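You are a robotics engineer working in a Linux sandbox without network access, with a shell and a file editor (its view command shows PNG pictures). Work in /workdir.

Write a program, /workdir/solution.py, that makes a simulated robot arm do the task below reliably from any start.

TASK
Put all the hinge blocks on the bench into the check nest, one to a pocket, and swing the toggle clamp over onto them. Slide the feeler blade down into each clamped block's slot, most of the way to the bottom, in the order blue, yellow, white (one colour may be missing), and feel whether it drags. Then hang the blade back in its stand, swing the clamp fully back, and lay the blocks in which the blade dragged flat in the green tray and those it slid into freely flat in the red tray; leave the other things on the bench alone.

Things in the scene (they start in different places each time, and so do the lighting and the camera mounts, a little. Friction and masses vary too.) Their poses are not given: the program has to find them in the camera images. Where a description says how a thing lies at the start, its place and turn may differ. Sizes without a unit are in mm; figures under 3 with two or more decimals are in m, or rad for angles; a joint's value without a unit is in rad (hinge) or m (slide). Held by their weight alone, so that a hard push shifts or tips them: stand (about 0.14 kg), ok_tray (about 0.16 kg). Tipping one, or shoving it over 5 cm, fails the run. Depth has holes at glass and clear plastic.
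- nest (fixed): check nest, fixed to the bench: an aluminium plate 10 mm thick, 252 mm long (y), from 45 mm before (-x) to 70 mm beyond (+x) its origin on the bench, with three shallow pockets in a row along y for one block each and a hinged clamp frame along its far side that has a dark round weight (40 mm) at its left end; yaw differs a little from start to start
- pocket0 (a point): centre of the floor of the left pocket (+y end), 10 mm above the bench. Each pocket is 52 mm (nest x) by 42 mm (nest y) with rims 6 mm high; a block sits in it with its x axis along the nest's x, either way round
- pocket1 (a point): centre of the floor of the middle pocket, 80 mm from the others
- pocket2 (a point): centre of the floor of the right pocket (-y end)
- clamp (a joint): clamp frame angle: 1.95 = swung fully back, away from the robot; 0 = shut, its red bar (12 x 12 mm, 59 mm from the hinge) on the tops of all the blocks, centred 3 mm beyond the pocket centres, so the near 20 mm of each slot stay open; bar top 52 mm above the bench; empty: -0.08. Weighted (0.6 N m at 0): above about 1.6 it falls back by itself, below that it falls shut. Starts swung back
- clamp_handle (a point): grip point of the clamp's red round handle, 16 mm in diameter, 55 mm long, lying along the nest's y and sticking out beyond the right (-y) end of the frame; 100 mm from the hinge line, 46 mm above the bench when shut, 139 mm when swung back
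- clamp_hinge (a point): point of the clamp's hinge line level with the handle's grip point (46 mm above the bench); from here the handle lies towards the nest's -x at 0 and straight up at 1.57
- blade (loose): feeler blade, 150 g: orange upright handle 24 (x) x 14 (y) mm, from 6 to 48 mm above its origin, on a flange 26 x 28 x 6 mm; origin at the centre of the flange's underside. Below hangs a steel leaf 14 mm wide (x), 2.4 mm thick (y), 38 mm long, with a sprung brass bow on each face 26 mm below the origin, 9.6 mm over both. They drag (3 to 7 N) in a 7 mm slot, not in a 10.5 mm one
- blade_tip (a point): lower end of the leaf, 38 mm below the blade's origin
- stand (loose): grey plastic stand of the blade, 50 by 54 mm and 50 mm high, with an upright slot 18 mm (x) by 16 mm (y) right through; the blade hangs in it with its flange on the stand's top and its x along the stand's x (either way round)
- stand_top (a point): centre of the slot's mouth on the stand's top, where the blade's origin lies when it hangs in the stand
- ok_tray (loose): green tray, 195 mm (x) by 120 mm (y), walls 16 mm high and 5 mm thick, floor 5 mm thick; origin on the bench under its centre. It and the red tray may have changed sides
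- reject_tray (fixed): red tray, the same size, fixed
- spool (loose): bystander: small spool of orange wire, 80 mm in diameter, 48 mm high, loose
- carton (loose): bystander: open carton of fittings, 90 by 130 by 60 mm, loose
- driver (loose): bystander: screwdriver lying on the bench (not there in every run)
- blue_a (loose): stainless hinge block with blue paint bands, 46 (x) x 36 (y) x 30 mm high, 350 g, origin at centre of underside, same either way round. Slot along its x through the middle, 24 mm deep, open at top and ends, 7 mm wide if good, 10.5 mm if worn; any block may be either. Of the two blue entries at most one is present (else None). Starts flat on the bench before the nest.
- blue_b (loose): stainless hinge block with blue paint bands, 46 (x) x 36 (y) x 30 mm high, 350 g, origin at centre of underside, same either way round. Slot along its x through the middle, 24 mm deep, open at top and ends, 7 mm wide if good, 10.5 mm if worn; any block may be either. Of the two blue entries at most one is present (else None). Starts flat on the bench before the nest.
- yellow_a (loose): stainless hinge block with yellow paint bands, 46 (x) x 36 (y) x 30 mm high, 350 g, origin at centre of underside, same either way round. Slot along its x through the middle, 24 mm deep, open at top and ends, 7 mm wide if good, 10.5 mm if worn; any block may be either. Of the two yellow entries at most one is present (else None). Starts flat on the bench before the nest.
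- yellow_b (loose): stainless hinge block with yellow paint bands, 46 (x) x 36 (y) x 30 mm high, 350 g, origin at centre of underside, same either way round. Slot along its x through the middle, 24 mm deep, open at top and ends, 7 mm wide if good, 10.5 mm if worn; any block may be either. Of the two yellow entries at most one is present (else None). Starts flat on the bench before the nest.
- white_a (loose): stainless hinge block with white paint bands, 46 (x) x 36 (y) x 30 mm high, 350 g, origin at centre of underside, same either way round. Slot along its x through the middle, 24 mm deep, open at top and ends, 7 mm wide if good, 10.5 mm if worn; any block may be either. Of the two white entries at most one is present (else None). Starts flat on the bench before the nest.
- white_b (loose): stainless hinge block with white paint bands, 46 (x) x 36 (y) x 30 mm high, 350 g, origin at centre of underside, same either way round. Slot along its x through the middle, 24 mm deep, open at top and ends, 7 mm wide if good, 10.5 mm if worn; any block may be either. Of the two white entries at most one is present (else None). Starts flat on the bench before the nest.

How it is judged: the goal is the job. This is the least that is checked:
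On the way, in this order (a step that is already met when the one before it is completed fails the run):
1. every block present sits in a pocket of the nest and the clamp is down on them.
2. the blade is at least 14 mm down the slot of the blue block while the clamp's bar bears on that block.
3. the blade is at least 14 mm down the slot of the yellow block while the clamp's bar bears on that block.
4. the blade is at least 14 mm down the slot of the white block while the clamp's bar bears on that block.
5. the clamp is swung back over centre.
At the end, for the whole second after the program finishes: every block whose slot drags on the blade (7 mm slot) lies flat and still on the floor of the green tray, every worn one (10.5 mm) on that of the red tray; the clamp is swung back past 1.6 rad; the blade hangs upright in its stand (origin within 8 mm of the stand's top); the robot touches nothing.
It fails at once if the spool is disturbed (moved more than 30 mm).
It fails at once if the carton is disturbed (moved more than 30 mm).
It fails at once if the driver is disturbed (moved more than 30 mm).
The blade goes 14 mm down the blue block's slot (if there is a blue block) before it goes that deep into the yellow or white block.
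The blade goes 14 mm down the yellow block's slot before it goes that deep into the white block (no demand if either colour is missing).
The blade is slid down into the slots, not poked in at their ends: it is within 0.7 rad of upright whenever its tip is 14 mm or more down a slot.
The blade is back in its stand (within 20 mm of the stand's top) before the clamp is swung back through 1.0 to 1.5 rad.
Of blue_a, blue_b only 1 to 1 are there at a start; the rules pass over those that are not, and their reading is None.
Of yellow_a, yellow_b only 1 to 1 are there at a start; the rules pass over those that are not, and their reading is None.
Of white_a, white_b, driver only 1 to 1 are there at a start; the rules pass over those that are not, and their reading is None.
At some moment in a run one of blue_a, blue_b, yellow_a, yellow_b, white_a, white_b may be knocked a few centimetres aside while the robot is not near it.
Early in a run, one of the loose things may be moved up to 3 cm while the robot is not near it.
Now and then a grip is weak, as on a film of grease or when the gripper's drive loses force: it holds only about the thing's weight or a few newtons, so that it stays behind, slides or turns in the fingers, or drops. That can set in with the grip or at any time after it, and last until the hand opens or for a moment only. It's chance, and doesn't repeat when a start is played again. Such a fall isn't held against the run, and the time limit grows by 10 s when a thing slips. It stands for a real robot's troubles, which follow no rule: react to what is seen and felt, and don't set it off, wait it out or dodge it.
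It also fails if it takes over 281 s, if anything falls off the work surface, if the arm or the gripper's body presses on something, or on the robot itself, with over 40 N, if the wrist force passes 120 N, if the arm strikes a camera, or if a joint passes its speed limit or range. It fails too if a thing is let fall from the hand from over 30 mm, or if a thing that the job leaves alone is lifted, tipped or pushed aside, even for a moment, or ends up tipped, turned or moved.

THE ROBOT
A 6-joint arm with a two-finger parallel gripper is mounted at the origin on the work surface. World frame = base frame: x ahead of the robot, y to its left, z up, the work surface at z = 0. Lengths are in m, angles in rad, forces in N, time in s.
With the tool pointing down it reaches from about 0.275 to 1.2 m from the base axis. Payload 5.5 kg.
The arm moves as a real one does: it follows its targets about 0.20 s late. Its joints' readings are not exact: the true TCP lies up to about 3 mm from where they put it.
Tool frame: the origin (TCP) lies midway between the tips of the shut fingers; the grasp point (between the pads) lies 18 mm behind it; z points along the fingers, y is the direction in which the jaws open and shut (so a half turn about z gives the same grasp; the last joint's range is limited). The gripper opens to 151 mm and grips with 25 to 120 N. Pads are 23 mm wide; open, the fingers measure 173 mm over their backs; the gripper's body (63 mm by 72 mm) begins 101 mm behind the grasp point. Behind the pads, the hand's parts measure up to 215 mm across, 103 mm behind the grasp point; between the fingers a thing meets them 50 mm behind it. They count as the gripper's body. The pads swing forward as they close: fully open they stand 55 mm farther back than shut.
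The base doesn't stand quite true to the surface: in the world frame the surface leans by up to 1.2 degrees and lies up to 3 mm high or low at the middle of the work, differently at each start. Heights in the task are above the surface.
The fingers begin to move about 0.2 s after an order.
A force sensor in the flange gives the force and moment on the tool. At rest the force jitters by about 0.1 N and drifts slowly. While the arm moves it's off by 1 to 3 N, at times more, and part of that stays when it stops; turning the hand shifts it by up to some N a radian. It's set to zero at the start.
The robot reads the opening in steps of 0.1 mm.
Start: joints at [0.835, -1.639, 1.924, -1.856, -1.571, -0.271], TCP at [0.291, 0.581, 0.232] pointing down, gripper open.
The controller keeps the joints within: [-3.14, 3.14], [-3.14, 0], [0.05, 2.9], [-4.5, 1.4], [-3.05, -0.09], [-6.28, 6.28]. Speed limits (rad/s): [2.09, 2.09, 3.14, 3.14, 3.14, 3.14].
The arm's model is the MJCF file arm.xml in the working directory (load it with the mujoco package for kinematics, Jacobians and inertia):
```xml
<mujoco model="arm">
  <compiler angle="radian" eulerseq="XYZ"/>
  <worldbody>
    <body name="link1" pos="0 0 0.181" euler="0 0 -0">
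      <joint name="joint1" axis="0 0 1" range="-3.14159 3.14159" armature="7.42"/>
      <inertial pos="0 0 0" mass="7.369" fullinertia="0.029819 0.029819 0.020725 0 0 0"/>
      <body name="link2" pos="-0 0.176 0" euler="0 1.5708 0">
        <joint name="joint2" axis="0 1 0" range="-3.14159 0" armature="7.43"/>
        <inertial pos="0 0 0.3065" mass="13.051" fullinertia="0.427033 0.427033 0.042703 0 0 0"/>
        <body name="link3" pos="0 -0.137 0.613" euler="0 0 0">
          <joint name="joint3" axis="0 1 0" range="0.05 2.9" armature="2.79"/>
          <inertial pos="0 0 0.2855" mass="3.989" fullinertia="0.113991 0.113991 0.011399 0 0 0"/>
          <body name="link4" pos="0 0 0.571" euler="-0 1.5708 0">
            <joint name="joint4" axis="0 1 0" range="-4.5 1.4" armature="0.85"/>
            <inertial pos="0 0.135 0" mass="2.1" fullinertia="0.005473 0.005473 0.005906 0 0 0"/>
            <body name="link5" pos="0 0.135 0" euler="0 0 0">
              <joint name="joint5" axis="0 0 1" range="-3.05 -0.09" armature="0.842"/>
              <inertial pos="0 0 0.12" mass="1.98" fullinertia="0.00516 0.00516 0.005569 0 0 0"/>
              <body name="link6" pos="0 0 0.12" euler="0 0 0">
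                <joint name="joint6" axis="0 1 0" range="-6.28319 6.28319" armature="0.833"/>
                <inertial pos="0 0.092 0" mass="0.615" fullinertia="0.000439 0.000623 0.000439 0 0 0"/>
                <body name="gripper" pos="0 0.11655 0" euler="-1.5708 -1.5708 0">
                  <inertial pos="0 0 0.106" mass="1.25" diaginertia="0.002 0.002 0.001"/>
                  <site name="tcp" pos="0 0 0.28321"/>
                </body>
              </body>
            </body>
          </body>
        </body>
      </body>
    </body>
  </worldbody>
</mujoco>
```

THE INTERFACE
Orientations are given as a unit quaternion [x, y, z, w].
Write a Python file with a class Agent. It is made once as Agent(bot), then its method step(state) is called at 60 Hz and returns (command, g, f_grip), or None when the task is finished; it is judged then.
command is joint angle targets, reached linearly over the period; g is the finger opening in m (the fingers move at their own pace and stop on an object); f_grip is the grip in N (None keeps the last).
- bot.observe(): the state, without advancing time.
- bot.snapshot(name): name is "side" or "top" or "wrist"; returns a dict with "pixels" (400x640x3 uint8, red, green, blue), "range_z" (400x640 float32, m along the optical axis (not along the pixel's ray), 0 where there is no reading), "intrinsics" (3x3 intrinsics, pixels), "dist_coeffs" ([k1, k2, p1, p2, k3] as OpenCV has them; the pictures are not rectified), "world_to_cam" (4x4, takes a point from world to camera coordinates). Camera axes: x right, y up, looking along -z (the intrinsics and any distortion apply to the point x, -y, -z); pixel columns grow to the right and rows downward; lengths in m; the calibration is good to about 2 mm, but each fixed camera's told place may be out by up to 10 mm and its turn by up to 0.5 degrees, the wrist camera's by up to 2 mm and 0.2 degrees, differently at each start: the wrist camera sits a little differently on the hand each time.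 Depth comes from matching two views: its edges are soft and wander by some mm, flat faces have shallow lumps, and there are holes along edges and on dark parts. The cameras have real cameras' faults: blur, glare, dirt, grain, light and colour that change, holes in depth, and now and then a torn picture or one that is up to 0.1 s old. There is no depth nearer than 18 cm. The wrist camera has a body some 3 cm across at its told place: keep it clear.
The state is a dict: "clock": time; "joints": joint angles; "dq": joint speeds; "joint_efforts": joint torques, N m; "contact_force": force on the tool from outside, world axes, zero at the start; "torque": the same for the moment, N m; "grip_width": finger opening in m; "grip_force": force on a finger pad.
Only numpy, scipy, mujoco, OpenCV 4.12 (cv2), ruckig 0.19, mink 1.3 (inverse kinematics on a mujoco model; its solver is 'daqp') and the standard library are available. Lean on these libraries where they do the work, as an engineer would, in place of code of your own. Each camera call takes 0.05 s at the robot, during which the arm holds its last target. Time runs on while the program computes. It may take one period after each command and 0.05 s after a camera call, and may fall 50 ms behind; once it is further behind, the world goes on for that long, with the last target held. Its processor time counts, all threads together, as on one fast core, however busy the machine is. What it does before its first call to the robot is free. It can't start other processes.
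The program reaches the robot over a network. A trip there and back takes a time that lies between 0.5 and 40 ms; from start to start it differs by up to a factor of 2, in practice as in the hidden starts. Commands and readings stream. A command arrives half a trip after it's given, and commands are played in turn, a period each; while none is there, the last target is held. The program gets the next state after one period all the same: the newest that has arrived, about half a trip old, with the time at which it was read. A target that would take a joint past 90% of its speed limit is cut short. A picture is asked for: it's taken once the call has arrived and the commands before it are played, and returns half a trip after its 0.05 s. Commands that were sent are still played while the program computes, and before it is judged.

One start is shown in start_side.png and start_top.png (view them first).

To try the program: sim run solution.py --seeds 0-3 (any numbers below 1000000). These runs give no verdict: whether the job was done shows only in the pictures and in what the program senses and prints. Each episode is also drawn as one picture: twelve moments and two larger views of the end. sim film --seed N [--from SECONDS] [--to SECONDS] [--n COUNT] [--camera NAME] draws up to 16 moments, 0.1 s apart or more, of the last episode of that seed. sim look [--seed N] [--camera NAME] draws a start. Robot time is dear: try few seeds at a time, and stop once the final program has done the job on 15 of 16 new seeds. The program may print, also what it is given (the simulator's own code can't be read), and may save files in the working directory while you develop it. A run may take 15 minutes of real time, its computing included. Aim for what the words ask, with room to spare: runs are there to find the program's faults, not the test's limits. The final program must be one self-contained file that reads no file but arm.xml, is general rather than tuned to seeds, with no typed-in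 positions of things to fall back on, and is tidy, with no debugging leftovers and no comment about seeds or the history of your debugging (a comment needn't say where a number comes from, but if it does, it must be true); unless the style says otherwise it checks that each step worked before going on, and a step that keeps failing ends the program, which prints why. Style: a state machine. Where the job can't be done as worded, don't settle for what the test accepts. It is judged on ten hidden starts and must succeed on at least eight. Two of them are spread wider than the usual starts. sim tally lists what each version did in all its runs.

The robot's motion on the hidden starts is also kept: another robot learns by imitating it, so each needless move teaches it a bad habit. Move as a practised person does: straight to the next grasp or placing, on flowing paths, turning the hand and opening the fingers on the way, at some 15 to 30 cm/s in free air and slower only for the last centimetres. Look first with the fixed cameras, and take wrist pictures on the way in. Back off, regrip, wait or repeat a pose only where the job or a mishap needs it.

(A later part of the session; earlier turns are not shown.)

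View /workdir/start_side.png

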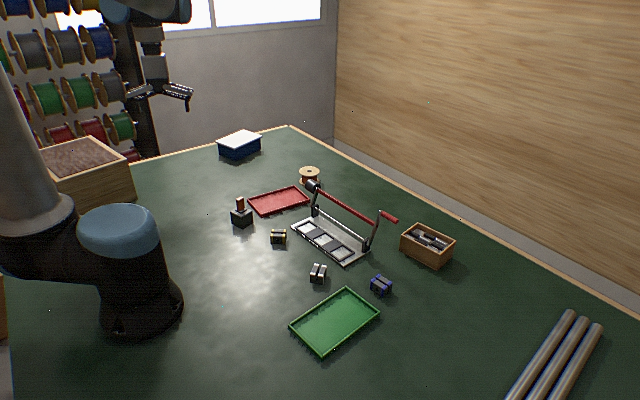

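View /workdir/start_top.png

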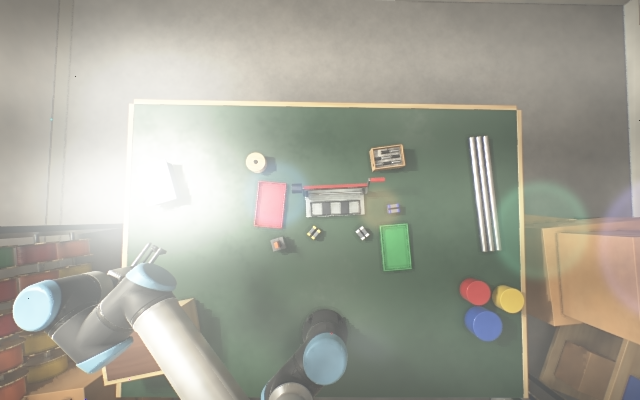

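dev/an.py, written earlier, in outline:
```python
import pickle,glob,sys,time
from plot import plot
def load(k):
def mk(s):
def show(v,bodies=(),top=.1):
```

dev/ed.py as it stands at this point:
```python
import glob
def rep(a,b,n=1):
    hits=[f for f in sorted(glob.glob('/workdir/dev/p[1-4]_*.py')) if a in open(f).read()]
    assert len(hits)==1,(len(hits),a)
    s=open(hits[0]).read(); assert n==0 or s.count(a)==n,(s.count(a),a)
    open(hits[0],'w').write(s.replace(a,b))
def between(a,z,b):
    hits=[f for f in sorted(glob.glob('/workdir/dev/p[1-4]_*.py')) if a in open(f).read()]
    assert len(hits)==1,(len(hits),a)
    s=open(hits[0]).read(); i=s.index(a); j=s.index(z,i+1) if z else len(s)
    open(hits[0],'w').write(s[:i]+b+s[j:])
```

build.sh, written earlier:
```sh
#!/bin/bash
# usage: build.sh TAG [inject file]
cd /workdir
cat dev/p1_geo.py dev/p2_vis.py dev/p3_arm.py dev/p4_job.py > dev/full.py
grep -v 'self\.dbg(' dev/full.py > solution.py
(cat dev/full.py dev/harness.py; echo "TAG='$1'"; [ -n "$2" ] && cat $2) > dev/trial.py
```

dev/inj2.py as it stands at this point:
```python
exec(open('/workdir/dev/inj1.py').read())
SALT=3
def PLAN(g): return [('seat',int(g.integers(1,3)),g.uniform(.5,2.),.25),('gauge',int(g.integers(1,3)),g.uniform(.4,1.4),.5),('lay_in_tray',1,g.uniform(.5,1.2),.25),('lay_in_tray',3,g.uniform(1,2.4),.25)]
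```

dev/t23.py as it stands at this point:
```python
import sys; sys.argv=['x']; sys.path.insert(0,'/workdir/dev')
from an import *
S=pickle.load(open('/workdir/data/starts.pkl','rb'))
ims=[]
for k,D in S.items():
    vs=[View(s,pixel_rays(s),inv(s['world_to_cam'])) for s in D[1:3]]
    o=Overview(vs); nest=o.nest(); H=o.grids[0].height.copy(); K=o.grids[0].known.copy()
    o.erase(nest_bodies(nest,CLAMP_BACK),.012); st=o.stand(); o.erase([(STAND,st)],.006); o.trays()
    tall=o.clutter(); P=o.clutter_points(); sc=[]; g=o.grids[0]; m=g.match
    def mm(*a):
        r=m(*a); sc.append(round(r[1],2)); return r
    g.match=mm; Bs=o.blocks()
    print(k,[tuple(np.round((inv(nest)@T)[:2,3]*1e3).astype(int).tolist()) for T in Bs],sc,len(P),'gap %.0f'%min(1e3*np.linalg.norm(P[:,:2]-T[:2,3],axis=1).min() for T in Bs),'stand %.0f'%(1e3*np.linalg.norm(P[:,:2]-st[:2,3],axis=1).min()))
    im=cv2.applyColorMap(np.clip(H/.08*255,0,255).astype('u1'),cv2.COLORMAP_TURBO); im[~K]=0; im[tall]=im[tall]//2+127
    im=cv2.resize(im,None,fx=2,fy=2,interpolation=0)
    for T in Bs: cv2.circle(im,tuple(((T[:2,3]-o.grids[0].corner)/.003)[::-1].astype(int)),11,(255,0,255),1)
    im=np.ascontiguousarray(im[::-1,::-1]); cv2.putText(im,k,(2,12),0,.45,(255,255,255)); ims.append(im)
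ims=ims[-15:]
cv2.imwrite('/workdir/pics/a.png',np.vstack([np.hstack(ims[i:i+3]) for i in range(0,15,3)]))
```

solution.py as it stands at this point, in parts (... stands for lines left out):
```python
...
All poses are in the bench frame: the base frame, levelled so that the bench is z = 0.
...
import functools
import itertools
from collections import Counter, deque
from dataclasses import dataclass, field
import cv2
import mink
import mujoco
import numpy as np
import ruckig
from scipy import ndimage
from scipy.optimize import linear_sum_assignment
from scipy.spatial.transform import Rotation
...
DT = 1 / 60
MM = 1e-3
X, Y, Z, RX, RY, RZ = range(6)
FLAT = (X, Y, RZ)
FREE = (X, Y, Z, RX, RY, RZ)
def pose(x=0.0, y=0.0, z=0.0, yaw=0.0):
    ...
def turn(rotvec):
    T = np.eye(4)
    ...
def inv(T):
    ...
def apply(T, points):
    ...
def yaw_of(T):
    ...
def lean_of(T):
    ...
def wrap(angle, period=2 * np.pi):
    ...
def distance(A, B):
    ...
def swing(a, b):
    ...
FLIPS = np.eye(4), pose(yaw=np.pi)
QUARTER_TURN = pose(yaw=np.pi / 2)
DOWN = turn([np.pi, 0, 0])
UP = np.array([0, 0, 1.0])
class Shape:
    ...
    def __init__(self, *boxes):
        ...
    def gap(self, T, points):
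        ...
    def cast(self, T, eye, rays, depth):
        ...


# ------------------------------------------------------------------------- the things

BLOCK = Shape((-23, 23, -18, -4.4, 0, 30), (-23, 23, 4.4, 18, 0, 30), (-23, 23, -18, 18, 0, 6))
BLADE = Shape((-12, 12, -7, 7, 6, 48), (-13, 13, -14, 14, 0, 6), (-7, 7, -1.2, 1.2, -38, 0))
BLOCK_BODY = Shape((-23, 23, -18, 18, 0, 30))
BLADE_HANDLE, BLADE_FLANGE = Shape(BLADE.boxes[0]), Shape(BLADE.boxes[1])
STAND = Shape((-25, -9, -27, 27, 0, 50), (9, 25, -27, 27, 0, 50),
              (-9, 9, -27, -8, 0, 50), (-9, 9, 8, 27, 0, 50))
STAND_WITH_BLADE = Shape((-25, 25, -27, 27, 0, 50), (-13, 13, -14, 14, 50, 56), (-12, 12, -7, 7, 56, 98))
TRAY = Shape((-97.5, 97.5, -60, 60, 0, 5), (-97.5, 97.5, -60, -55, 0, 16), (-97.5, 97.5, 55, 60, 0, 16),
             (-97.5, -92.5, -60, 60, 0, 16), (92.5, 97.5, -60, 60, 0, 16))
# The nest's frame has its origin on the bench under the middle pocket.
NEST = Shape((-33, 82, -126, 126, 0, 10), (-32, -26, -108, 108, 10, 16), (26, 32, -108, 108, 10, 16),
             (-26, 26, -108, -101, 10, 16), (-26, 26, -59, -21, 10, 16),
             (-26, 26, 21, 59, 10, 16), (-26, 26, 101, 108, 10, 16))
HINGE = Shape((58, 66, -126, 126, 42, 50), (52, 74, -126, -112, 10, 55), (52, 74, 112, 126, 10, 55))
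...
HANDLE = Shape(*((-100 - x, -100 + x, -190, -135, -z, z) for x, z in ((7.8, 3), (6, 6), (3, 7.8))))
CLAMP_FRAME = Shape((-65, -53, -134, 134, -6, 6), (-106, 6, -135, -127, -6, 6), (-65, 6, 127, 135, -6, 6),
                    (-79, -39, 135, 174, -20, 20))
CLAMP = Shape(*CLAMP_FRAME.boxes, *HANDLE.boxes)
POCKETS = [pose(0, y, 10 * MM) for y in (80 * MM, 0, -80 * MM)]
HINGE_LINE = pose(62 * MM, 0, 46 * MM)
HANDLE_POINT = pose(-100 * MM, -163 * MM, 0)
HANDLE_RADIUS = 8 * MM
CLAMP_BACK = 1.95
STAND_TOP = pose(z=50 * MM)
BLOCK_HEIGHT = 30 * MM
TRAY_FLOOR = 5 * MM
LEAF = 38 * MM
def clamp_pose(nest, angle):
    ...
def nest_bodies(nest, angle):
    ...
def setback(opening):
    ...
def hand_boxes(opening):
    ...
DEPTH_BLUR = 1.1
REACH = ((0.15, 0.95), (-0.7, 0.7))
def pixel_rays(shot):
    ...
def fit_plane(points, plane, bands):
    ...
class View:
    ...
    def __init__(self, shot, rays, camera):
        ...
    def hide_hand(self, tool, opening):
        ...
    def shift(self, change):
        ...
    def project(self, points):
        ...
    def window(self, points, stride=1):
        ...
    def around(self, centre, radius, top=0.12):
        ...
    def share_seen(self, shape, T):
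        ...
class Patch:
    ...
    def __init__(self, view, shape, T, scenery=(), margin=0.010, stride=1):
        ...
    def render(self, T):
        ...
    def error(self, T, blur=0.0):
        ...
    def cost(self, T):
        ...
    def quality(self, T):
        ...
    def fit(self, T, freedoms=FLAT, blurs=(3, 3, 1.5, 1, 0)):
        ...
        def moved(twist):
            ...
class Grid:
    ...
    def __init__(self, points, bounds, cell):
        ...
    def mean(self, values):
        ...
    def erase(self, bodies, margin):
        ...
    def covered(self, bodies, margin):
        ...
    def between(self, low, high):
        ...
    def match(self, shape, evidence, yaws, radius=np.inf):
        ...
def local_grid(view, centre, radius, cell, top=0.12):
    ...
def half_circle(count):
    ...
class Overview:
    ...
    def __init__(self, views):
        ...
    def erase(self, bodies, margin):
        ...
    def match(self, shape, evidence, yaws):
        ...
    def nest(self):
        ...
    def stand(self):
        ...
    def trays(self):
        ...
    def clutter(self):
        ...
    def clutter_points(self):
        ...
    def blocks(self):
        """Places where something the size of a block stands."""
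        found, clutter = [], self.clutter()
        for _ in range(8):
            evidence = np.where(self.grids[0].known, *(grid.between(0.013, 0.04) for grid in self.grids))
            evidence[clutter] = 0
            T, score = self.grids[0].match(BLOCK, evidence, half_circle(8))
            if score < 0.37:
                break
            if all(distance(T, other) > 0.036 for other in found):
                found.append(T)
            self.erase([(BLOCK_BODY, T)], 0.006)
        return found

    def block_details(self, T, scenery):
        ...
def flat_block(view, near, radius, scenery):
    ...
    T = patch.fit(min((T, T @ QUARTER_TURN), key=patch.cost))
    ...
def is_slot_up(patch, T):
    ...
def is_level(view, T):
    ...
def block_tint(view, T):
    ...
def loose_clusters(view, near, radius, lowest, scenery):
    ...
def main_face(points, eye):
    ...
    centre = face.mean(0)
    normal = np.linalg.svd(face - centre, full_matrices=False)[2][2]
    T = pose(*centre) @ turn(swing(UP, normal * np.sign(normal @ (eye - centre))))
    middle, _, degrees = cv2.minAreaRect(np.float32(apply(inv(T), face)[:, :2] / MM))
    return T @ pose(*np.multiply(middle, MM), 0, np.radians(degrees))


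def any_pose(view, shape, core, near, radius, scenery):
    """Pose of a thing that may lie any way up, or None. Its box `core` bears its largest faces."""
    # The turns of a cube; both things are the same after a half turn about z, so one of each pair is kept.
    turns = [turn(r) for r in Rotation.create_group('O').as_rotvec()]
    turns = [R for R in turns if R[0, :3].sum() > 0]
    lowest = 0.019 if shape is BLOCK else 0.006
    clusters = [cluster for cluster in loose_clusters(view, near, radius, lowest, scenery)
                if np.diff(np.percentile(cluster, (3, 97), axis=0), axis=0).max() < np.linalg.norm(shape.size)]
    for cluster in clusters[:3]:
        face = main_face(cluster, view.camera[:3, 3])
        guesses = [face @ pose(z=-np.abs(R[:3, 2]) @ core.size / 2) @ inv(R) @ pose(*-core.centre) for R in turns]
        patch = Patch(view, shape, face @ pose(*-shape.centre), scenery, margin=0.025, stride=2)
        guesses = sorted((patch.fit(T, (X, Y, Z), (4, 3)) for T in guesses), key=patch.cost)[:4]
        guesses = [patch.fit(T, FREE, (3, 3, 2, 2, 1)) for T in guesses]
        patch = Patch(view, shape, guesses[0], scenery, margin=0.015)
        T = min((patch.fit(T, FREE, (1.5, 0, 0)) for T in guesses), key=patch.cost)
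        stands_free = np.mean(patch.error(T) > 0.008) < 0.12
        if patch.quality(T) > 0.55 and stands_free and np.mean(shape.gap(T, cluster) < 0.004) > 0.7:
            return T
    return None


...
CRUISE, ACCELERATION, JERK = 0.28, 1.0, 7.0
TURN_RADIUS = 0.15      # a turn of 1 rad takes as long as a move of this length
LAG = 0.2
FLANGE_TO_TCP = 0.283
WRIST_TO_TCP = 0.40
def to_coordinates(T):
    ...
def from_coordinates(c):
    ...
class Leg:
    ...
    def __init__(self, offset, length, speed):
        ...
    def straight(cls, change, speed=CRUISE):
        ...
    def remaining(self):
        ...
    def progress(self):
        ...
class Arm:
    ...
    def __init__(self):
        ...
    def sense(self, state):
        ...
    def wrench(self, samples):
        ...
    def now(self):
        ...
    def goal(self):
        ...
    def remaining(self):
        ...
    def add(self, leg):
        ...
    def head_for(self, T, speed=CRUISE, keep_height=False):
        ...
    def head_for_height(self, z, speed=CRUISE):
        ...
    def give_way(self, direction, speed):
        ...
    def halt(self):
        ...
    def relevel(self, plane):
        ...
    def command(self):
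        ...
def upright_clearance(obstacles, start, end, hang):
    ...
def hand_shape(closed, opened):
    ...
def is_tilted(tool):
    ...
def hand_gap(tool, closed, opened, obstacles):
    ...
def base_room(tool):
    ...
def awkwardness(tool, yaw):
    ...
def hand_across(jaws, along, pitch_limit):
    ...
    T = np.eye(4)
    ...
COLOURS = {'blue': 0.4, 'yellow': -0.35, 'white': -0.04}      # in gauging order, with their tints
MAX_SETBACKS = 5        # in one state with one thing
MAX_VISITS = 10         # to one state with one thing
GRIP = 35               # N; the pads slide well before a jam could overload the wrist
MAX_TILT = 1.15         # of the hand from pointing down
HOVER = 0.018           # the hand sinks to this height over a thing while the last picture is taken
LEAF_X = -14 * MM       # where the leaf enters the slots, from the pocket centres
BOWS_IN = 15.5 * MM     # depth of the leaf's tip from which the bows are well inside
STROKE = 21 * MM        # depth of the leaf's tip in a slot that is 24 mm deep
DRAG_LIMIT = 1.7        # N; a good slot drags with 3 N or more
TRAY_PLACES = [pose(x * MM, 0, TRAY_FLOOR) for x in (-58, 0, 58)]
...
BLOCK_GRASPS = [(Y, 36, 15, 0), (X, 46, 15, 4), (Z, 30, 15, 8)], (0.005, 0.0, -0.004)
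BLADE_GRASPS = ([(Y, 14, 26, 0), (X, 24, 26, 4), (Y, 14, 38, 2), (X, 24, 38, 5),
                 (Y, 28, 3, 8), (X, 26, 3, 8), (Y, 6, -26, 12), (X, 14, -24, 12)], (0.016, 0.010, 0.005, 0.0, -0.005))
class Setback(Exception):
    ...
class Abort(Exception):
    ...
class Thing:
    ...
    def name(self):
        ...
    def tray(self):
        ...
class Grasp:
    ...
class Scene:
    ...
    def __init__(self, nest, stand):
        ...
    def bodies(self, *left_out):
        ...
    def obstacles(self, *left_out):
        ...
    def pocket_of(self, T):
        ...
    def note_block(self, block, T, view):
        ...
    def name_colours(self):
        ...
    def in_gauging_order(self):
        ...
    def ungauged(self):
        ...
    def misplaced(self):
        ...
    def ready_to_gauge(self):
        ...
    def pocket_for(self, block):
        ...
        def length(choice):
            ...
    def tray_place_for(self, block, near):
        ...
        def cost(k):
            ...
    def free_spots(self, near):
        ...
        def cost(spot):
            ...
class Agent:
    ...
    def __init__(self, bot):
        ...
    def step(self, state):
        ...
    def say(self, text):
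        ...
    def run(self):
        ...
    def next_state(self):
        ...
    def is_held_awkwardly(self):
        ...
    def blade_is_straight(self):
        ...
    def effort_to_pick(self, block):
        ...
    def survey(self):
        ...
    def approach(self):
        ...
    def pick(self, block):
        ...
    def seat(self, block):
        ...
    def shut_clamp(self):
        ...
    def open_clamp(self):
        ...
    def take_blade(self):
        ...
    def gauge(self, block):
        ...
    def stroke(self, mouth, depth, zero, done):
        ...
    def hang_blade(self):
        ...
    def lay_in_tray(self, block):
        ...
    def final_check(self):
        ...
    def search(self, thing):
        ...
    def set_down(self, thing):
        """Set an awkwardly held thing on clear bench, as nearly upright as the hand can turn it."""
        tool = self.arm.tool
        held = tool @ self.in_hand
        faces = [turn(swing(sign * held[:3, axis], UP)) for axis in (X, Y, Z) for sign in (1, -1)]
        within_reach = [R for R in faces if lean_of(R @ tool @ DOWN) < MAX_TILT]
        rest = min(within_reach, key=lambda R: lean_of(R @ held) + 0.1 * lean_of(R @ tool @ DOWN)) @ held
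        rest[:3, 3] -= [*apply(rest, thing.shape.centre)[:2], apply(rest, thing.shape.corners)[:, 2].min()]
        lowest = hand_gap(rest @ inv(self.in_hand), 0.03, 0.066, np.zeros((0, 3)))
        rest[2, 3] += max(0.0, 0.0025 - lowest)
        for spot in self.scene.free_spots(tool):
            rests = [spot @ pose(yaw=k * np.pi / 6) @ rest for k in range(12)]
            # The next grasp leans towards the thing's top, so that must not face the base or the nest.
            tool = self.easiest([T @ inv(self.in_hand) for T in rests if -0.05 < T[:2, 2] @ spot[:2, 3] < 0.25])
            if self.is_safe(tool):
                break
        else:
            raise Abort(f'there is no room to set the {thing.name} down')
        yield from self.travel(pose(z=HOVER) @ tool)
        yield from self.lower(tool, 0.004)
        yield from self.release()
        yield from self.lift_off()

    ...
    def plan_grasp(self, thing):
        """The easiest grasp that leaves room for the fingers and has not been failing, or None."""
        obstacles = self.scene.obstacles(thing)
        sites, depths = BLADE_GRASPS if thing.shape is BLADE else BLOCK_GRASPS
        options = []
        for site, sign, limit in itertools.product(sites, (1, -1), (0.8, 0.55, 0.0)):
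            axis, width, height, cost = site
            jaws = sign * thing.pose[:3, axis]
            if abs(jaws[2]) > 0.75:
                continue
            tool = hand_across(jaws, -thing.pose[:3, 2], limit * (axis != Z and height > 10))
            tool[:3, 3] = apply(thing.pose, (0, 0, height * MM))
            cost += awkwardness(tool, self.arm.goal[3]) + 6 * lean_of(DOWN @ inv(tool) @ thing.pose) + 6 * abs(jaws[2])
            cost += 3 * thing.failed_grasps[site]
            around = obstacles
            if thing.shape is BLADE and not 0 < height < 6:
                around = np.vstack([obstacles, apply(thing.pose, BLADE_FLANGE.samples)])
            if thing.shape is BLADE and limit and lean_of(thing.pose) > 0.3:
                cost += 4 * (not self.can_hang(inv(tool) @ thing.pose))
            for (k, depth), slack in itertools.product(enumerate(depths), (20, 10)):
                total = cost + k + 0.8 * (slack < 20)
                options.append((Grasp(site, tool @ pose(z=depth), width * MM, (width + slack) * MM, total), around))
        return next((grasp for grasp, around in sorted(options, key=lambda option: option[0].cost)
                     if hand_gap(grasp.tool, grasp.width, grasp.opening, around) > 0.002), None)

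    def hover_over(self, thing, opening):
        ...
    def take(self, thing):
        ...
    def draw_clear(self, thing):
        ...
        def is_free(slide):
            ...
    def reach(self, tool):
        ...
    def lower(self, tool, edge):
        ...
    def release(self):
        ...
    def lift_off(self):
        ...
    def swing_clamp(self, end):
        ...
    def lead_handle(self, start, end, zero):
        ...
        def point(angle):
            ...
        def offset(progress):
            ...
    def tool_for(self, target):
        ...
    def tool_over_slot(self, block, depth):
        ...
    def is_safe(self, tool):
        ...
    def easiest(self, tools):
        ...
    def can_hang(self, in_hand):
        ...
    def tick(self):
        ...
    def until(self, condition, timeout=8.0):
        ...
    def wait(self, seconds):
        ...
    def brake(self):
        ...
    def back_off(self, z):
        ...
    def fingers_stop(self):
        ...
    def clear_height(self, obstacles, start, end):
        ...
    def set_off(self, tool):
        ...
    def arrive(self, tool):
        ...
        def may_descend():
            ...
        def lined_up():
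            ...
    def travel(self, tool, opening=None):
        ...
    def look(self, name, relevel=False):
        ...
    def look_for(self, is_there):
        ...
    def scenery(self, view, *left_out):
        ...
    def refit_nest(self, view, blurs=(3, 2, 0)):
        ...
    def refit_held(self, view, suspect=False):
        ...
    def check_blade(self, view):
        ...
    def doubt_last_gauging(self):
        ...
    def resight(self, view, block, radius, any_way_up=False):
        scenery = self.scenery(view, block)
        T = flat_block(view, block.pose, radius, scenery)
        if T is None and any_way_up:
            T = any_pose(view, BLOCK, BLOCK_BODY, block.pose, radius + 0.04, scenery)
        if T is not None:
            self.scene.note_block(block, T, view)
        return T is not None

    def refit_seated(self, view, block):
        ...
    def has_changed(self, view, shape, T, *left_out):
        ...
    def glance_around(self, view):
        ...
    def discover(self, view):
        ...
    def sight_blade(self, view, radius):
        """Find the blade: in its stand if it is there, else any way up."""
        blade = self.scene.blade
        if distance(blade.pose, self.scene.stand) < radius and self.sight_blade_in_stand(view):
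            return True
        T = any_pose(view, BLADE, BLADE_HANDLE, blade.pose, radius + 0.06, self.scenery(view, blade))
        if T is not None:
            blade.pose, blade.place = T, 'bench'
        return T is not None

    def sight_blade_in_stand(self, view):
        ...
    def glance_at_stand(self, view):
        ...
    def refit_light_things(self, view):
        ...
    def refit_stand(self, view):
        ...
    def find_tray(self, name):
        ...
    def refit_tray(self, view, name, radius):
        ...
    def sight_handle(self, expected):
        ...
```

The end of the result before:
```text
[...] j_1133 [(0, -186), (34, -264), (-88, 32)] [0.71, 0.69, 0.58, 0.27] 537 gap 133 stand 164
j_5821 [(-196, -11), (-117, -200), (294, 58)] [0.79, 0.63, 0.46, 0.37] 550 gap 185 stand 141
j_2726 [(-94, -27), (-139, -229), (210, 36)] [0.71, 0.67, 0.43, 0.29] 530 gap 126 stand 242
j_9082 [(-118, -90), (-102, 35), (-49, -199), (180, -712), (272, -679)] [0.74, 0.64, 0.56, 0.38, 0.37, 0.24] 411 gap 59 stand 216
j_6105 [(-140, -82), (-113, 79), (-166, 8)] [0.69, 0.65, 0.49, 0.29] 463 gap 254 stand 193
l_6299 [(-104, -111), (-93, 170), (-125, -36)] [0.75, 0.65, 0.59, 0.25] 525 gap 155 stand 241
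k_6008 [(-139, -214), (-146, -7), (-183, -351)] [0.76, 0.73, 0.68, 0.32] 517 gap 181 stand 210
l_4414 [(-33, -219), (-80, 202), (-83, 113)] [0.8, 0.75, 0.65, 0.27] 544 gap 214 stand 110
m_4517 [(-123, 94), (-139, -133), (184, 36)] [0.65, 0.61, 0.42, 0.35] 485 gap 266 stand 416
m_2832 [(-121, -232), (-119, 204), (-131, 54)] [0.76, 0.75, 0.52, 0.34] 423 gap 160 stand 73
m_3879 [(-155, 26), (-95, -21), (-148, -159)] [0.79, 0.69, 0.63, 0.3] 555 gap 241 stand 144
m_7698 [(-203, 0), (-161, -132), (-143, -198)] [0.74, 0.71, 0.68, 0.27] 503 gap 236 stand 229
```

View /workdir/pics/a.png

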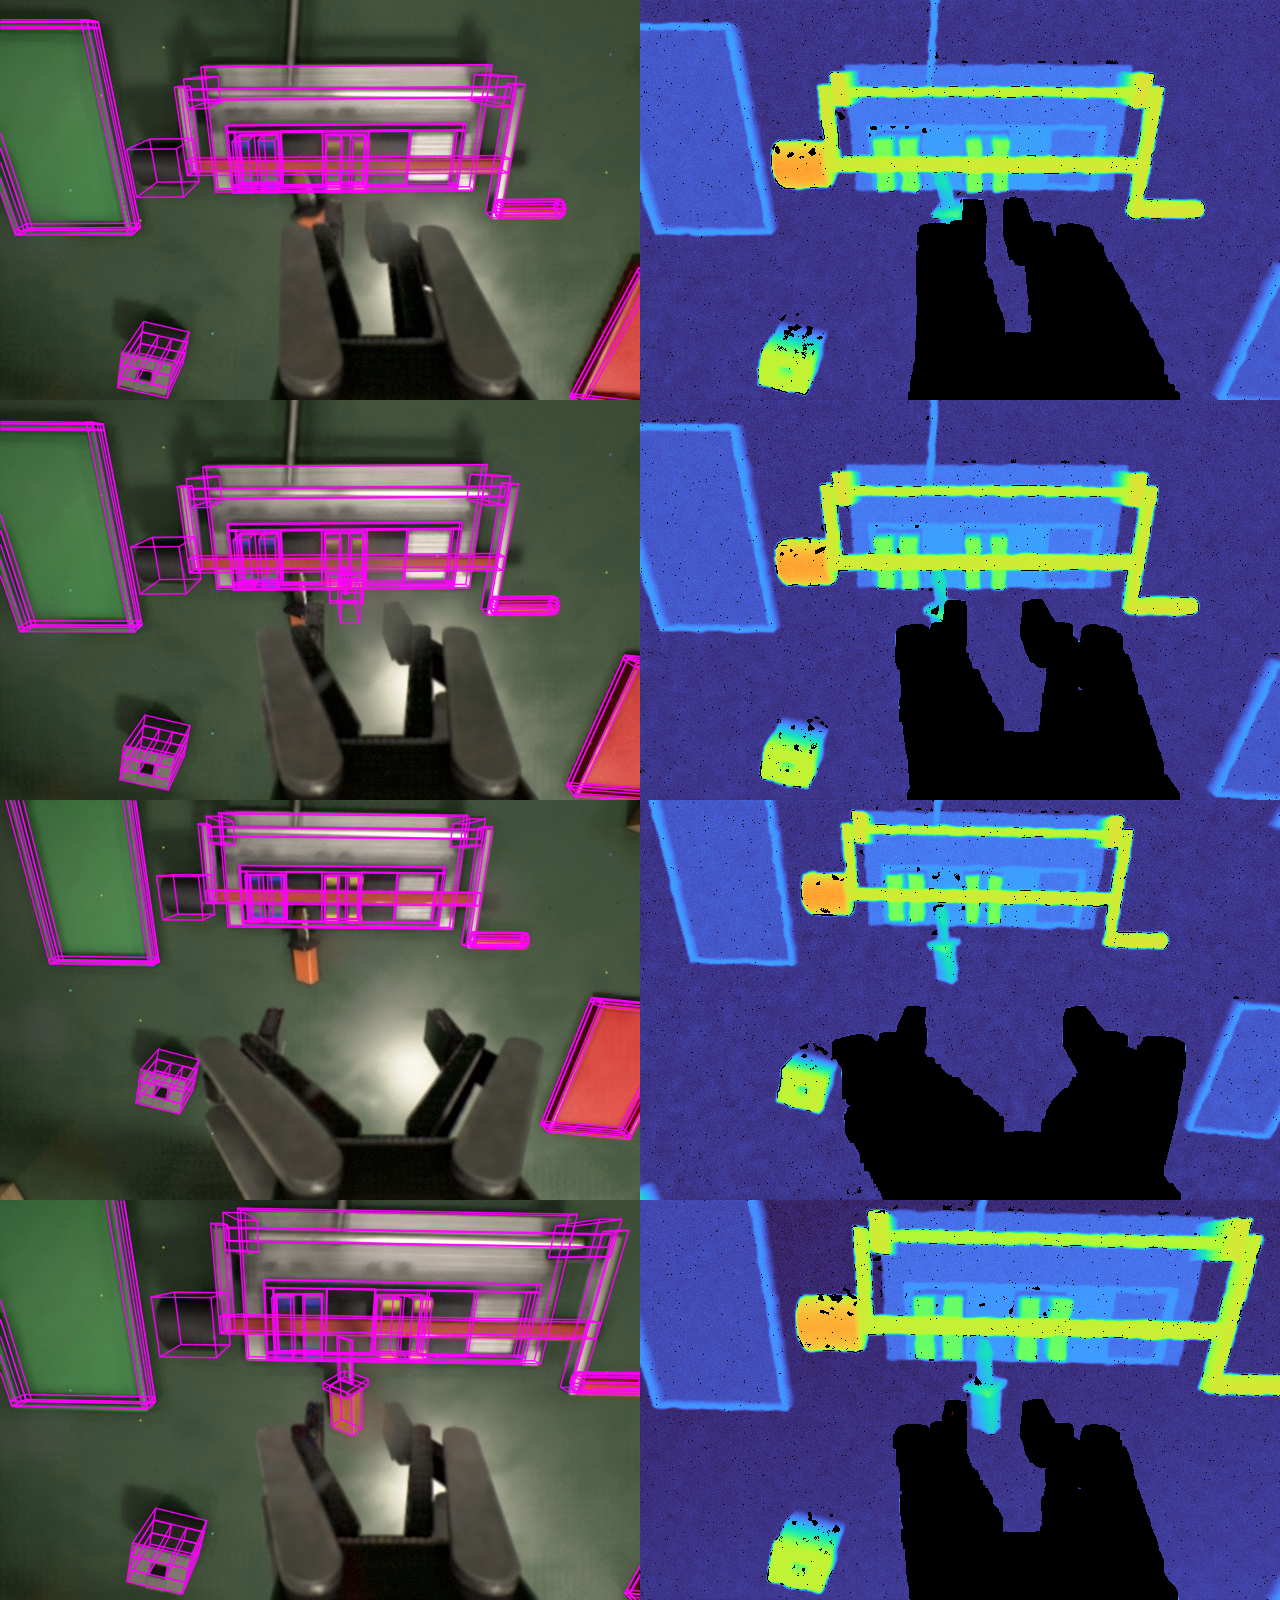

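```bash
cd /workdir; cat > dev/t26.py <<'EOF'
import sys; sys.argv=['x']; sys.path.insert(0,'/workdir/dev')
from an import *
shots,log,lines=load('m_4517')
ims=[]
for i in (27,28,30,31,33,36,37,38):
    s=shots[i]; v=mk(s)
    B=[(Shape(*b),T) for b,T in s['bodies']]
    k=[k for k in range(len(B)) if B[k][0].boxes==BLADE.boxes][0]
    near=B.pop(k)[1]
    r=any_pose(v,BLADE,BLADE_HANDLE,near,.11,B)
    print(i,'any',r is not None, 'near',near[2],near[:2,3])
    cl=loose_clusters(v,near,.11,.006,B); print([(len(c),np.ptp(c,axis=0)*1e3) for c in cl])
    shape=BLADE;core=BLADE_HANDLE;scenery=B;view=v
    turns = [turn(r) for r in Rotation.create_group('O').as_rotvec()]
    turns = [R for R in turns if R[0, :3].sum() > 0]
    cluster=cl[0]
    face = main_face(cluster, view.camera[:3, 3])
    guesses = [face @ pose(z=-np.abs(R[:3, 2]) @ core.size / 2) @ inv(R) @ pose(*-core.centre) for R in turns]
    patch = Patch(view, shape, face @ pose(*-shape.centre), scenery, margin=0.025, stride=2)
    guesses = sorted((patch.fit(T, (X, Y, Z), (4, 3)) for T in guesses), key=patch.cost)
    print(face[:3,2],[('%.2f'%patch.cost(T),np.round(T[2,:3],1)) for T in guesses[:5]])
    guesses = [patch.fit(T, FREE, (3, 3, 2, 2, 1)) for T in guesses[:4]]
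    patch = Patch(view, shape, guesses[0], scenery, margin=0.015)
    T = min((patch.fit(T, FREE, (1.5, 0, 0)) for T in guesses), key=patch.cost)
    print(T[2],np.mean(patch.error(T) > 0.008),patch.quality(T),np.mean(shape.gap(T, cluster) < 0.004),patch.quality(near))
    im=show(v,[(BLADE,T)]); ims.append(np.hstack([im[100:280,260:440],im[100:280,900:1080]]))
cv2.imwrite('/workdir/pics/a.png',cv2.resize(np.vstack([np.hstack(ims[i:i+2]) for i in range(0,8,2)]),None,fx=2,fy=2))
EOF
OPENBLAS_NUM_THREADS=1 python dev/t26.py
```

View /workdir/pics/a.png

```text
27 any False near [-0.68 -0.71 -0.18  0.02] [0.53 0.1 ]
[(1772, array([82.97, 33.94, 27.02], dtype=float32))]
[-0.06  0.58  0.81] [('10.74', array([-0.6, -0.1,  0.8])), ('10.89', array([-0.1, -0.6, -0.8])), ('11.00', array([-0.1,  0.6,  0.8])), ('11.06', array([-0.6,  0.1, -0.8])), ('11.06', array([-0.6,  0.8,  0.1]))]
[-0.27 -0.58 -0.76  0.02] 0.10657538877620014 0.42710555 0.463882618510158 0.75433064
28 any False near [-0.68 -0.71 -0.18  0.02] [0.53 0.1 ]
[(1986, array([83.13, 32.98, 26.73], dtype=float32))]
[-0.08  0.58  0.81] [('13.52', array([-0.6, -0. ,  0.8])), ('13.62', array([-0.6, -0.8, -0. ])), ('13.84', array([ 0.8, -0.6, -0. ])), ('13.90', array([ 0. ,  0.6, -0.8])), ('13.92', array([-0.6,  0. , -0.8]))]
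[-0.71 -0.7   0.12  0.01] 0.08030669895076675 0.42446053 0.6178247734138973 0.7456687
30 any True near [-0.69 -0.7  -0.16  0.02] [0.53 0.1 ]
[(1761, array([82.83, 32.91, 26.41], dtype=float32))]
[-0.08  0.61  0.79] [('11.70', array([-0.6, -0.8, -0.1])), ('11.79', array([-0.6, -0.1,  0.8])), ('11.89', array([ 0.8, -0.6, -0.1])), ('12.11', array([-0.6,  0.8,  0.1])), ('12.14', array([-0.6,  0.1, -0.8]))]
[-0.69 -0.72 -0.08  0.02] 0.014166666666666666 0.74658567 0.8767745599091425 0.7827261
31 any False near [-0.69 -0.7  -0.16  0.02] [0.53 0.1 ]
[(2006, array([83.15, 33.91, 28.71], dtype=float32))]
[-0.07  0.61  0.79] [('14.51', array([-0.6, -0.1,  0.8])), ('14.68', array([-0.1, -0.6, -0.8])), ('14.78', array([ 0.8, -0.6, -0.1])), ('14.79', array([-0.6,  0.8,  0.1])), ('14.80', array([-0.6, -0.8, -0.1]))]
[-0.42  0.86  0.29  0.01] 0.05166705166705167 0.50341296 0.7168494516450648 0.77341783
33 any False near [-0.69 -0.7  -0.17  0.02] [0.53 0.1 ]
[(1877, array([ 82.54,  41.7 , 100.27], dtype=float32))]
[-0.06  0.69  0.72] [('11.86', array([-0.7, -0.7, -0.1])), ('11.90', array([-0.7, -0.1,  0.7])), ('11.91', array([-0.7,  0.7,  0.1])), ('11.92', array([-0.1, -0.7,  0.7])), ('11.93', array([ 0.7, -0.7, -0.1]))]
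[-0.74 -0.66  0.1   0.01] 0.04961984793917567 0.5148019 0.6846030900372936 0.8070979
36 any False near [-0.72 -0.68 -0.16  0.02] [0.53 0.1 ]
[(1852, array([83.05, 33.83, 26.54], dtype=float32))]
[-0.07  0.64  0.77] [('12.30', array([-0.6, -0.1,  0.8])), ('12.45', array([-0.1, -0.6, -0.8])), ('12.45', array([-0.6,  0.8,  0.1])), ('12.46', array([ 0.8, -0.6, -0.1])), ('12.47', array([-0.6, -0.8, -0.1]))]
[-0.61  0.74  0.29  0.01] 0.05178979436405179 0.54932 0.7095032397408207 0.7913594
37 any False near [-0.72 -0.68 -0.16  0.02] [0.53 0.1 ]
[(2022, array([82.49, 33.05, 28.24], dtype=float32))]
[-0.08  0.61  0.79] [('15.02', array([-0.6, -0.1,  0.8])), ('15.11', array([-0.6, -0.8, -0.1])), ('15.31', array([ 0.8, -0.6, -0.1])), ('15.33', array([-0.1, -0.6, -0.8])), ('15.36', array([-0.6,  0.8,  0.1]))]
[-0.76 -0.65  0.06  0.01] 0.05831839904420549 0.5290447 0.6968348170128585 0.78530604
38 any True near [-0.65 -0.75 -0.11  0.02] [0.53 0.1 ]
[(2034, array([83.02, 42.63, 81.49], dtype=float32))]
[-0.09  0.59  0.8 ] [('15.24', array([-0.6, -0.1,  0.8])), ('15.51', array([-0.6, -0.8, -0.1])), ('15.55', array([-0.1, -0.6, -0.8])), ('15.63', array([-0.6,  0.8,  0.1])), ('15.65', array([-0.6,  0.1, -0.8]))]
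[-0.69 -0.72 -0.09  0.02] 0.009821296706542608 0.7582134 0.9070796460176991 0.8055978
```

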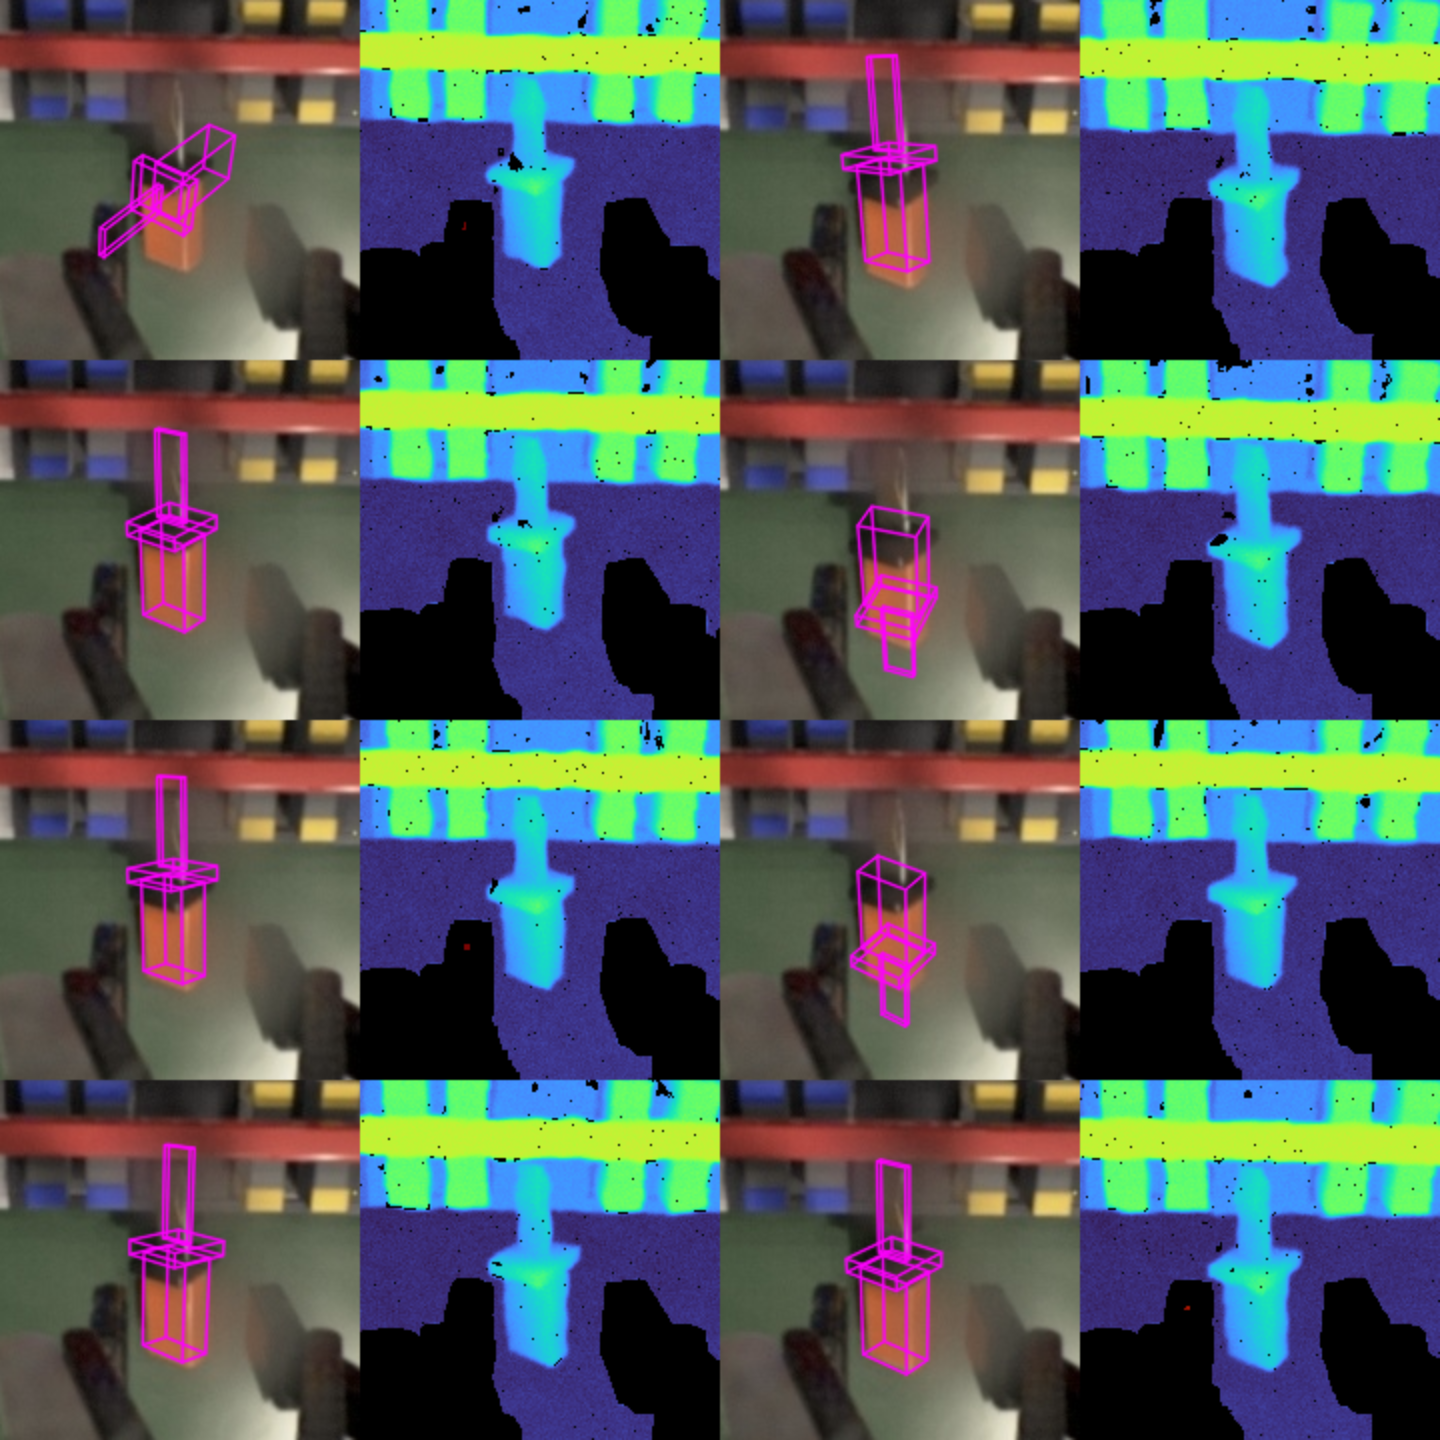

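```bash
cd /workdir/dev; python - <<'EOF'
from ed import *
rep("""        found, clutter = [], self.clutter()
""","""        found, clutter = [], ndimage.binary_dilation(self.clutter(), iterations=3)
""")
between("        face = main_face(cluster, view.camera[:3, 3])\n        guesses","        stands_free",'''        face = main_face(cluster, view.camera[:3, 3])
        middle = np.percentile(apply(inv(face), cluster), (2, 98), axis=0).mean(0)
        guesses = [face @ pose(z=-np.abs(R[:3, 2]) @ core.size / 2) @ inv(R) @ pose(*-core.centre) for R in turns]
        guesses += [face @ pose(*middle[:2] - apply(inv(face) @ T, shape.centre)[:2]) @ inv(face) @ T
                    for T in guesses if shape is BLADE]
        patch = Patch(view, shape, face @ pose(*middle - shape.centre), scenery, shape.size.max() / 2, stride=2)
        guesses = sorted(guesses, key=patch.cost)[:12]
        guesses = sorted((patch.fit(T, (X, Y, Z), (4, 3)) for T in guesses), key=patch.cost)[:4]
        guesses = sorted((patch.fit(T, FREE, (3, 3, 2, 2, 1)) for T in (*guesses, near)), key=patch.cost)[:3]
        patch = Patch(view, shape, guesses[0], scenery, margin=0.015)
        T = min((patch.fit(T, FREE, (1.5, 0, 0)) for T in guesses), key=patch.cost)
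''')
between("        for site, sign, limit in itertools.product(sites","            tool[:3, 3] = apply(thing.pose, (0, 0",'''        for site, sign, limit, askew in itertools.product(sites, (1, -1), (0.8, 0.55, 0.0), (False, True)):
            axis, width, height, cost = site
            jaws = sign * thing.pose[:3, axis]
            if abs(jaws[2]) > 0.75 or limit and (axis == Z or height < 10):
                continue
            if askew:
                # A thing that rests on an edge may be gripped across its corners, with level jaws.
                if abs(jaws[2]) < 0.35 or limit or height < 10:
                    continue
                jaws = np.r_[jaws[:2], 0] / np.linalg.norm(jaws[:2])
                width, cost = np.abs(jaws @ thing.pose[:3, :3]) @ CORES[thing.shape].size / MM, cost + 10
            tool = hand_across(jaws, -thing.pose[:3, 2], limit)
''')
rep("BLADE_HANDLE, BLADE_FLANGE = Shape(BLADE.boxes[0]), Shape(BLADE.boxes[1])\n","BLADE_HANDLE, BLADE_FLANGE = Shape(BLADE.boxes[0]), Shape(BLADE.boxes[1])\nCORES = {BLOCK: BLOCK_BODY, BLADE: BLADE_HANDLE}      # the boxes that bear the largest faces\n")
rep('''def any_pose(view, shape, core, near, radius, scenery):
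    """Pose of a thing that may lie any way up, or None. Its box `core` bears its largest faces."""
''','''def any_pose(view, shape, near, radius, scenery):
    """Pose of a thing that may lie any way up within `radius` of its last known pose, or None."""
''')
rep("    lowest = 0.019 if shape is BLOCK else 0.006\n","    core, lowest = CORES[shape], 0.019 if shape is BLOCK else 0.006\n")
rep("any_pose(view, BLOCK, BLOCK_BODY, ","any_pose(view, BLOCK, ")
rep("any_pose(view, BLADE, BLADE_HANDLE, ","any_pose(view, BLADE, ")
rep("""        within_reach = [R for R in faces if lean_of(R @ tool @ DOWN) < MAX_TILT]
""","""        askew = np.abs(self.in_hand[1, :3]).max() < 0.95
        within_reach = [np.eye(4)] if askew else [R for R in faces if lean_of(R @ tool @ DOWN) < MAX_TILT]
""")
EOF
cd ..; dev/build.sh n dev/inj2.py; export OPENBLAS_NUM_THREADS=1
cat > dev/t27.py <<'EOF'
import sys; sys.argv=['x']; sys.path.insert(0,'/workdir/dev')
from an import *
import os; os.chdir('/workdir')
def test(key,idx,shape,rad,blind):
  shots,log,lines=load(key)
  for i in idx:
    s=shots[i]; v=mk(s)
    B=[(Shape(*b),T) for b,T in s['bodies']]
    k=max([k for k in range(len(B)) if B[k][0].boxes==shape.boxes],key=lambda k:lean_of(B[k][1]))
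    near=B.pop(k)[1]
    t=time.process_time()
    r=any_pose(v,shape,pose(*near[:3,3]) if blind else near,rad,B)
    print(key,i,blind,None if r is None else (r[2],r[:2,3],Patch(v,shape,r,B).quality(r)),'%.2f s'%(time.process_time()-t))
  return s,r
for blind in (True,False):
    test('l_6299',(37,38,39,41,42),BLOCK,.085,blind)
    test('k_6299',(21,22,23),BLADE,.11,blind)
    s,r=test('m_4517',(27,28,30,31,33,36,37,38),BLADE,.11,blind)
B=s['bodies']
a=Agent(None); a.arm.bench=s['bench']; a.arm.sense(s['st'])
sc=Scene(B[0][1],B[3][1]); sc.clamp=0.0; a.scene=sc
sc.blade.pose=r; sc.blade.place='bench'
for bx,T in B[4:]:
    if bx==BLOCK.boxes: sc.blocks.append(Thing(BLOCK,T,'pocket'))
t=time.process_time(); g=a.plan_grasp(sc.blade); print(g.site,g.width,g.opening,to_coordinates(g.tool),g.tool[2,3],time.process_time()-t)
EOF
python dev/t27.py
```

```text
l_6299 37 True (array([ 0.  , -0.02, -1.  ,  0.03]), array([0.46, 0.01]), np.float32(0.90454435)) 0.51 s
l_6299 38 True (array([1.  , 0.02, 0.01, 0.02]), array([ 0.46, -0.  ]), np.float32(0.81497556)) 0.41 s
l_6299 39 True (array([1.  , 0.02, 0.02, 0.02]), array([ 0.46, -0.  ]), np.float32(0.7872495)) 0.30 s
l_6299 41 True (array([ 1.  , -0.03,  0.  ,  0.02]), array([0.46, 0.  ]), np.float32(0.8112325)) 0.32 s
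l_6299 42 True (array([ 1.  , -0.03,  0.  ,  0.02]), array([0.46, 0.  ]), np.float32(0.8119712)) 0.31 s
k_6299 21 True (array([0.99, 0.02, 0.16, 0.01]), array([ 0.51, -0.07]), np.float32(0.8242384)) 0.64 s
k_6299 22 True (array([0.99, 0.01, 0.16, 0.01]), array([ 0.51, -0.07]), np.float32(0.83807355)) 0.49 s
k_6299 23 True (array([0.99, 0.01, 0.16, 0.01]), array([ 0.51, -0.07]), np.float32(0.83068633)) 0.67 s
m_4517 27 True (array([-0.67, -0.73, -0.16,  0.02]), array([0.53, 0.1 ]), np.float32(0.8297329)) 0.56 s
m_4517 28 True (array([-0.65, -0.75, -0.16,  0.02]), array([0.53, 0.1 ]), np.float32(0.8299914)) 0.75 s
m_4517 30 True (array([-0.65, -0.74, -0.16,  0.02]), array([0.53, 0.1 ]), np.float32(0.8315805)) 0.59 s
m_4517 31 True (array([-0.66, -0.73, -0.15,  0.02]), array([0.53, 0.1 ]), np.float32(0.8485121)) 0.75 s
m_4517 33 True (array([-0.68, -0.72, -0.16,  0.02]), array([0.53, 0.1 ]), np.float32(0.8545087)) 0.76 s
m_4517 36 True (array([-0.68, -0.71, -0.16,  0.02]), array([0.53, 0.1 ]), np.float32(0.83893824)) 0.76 s
m_4517 37 True (array([-0.64, -0.75, -0.15,  0.02]), array([0.53, 0.1 ]), np.float32(0.849075)) 0.79 s
m_4517 38 True (array([-0.66, -0.74, -0.15,  0.02]), array([0.53, 0.1 ]), np.float32(0.82507277)) 0.90 s
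l_6299 37 False (array([ 0.  , -0.02, -1.  ,  0.03]), array([0.46, 0.01]), np.float32(0.90454435)) 0.53 s
l_6299 38 False (array([1.  , 0.02, 0.02, 0.02]), array([ 0.46, -0.  ]), np.float32(0.8174364)) 0.40 s
l_6299 39 False (array([1.  , 0.02, 0.02, 0.02]), array([ 0.46, -0.  ]), np.float32(0.795755)) 0.38 s
l_6299 41 False (array([ 1.  , -0.03, -0.  ,  0.02]), array([0.46, 0.  ]), np.float32(0.81421185)) 0.42 s
l_6299 42 False (array([ 1.  , -0.03,  0.  ,  0.02]), array([0.46, 0.  ]), np.float32(0.8119711)) 0.43 s
k_6299 21 False (array([0.99, 0.02, 0.16, 0.01]), array([ 0.51, -0.07]), np.float32(0.82423854)) 0.68 s
k_6299 22 False (array([0.99, 0.01, 0.16, 0.01]), array([ 0.51, -0.07]), np.float32(0.83807355)) 0.62 s
k_6299 23 False (array([0.99, 0.01, 0.16, 0.01]), array([ 0.51, -0.07]), np.float32(0.83068633)) 0.73 s
m_4517 27 False (array([-0.67, -0.73, -0.16,  0.02]), array([0.53, 0.1 ]), np.float32(0.8297329)) 0.71 s
m_4517 28 False (array([-0.65, -0.75, -0.16,  0.02]), array([0.53, 0.1 ]), np.float32(0.8299914)) 0.82 s
m_4517 30 False (array([-0.65, -0.74, -0.16,  0.02]), array([0.53, 0.1 ]), np.float32(0.8315805)) 0.74 s
m_4517 31 False (array([-0.66, -0.73, -0.15,  0.02]), array([0.53, 0.1 ]), np.float32(0.8485121)) 0.80 s
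m_4517 33 False (array([-0.68, -0.72, -0.16,  0.02]), array([0.53, 0.1 ]), np.float32(0.8545087)) 0.78 s
m_4517 36 False (array([-0.68, -0.71, -0.16,  0.02]), array([0.53, 0.1 ]), np.float32(0.83893824)) 0.71 s
m_4517 37 False (array([-0.64, -0.75, -0.15,  0.02]), array([0.53, 0.1 ]), np.float32(0.84907496)) 0.78 s
m_4517 38 False (array([-0.66, -0.74, -0.15,  0.02]), array([0.53, 0.1 ]), np.float32(0.82507277)) 0.83 s
(1, 14, 26, 0) 0.033689071081146126 0.05368907108114612 [ 0.5   0.1   0.    0.23  0.   -0.  ] 0.0033922205437044543 0.12976791499999862
```

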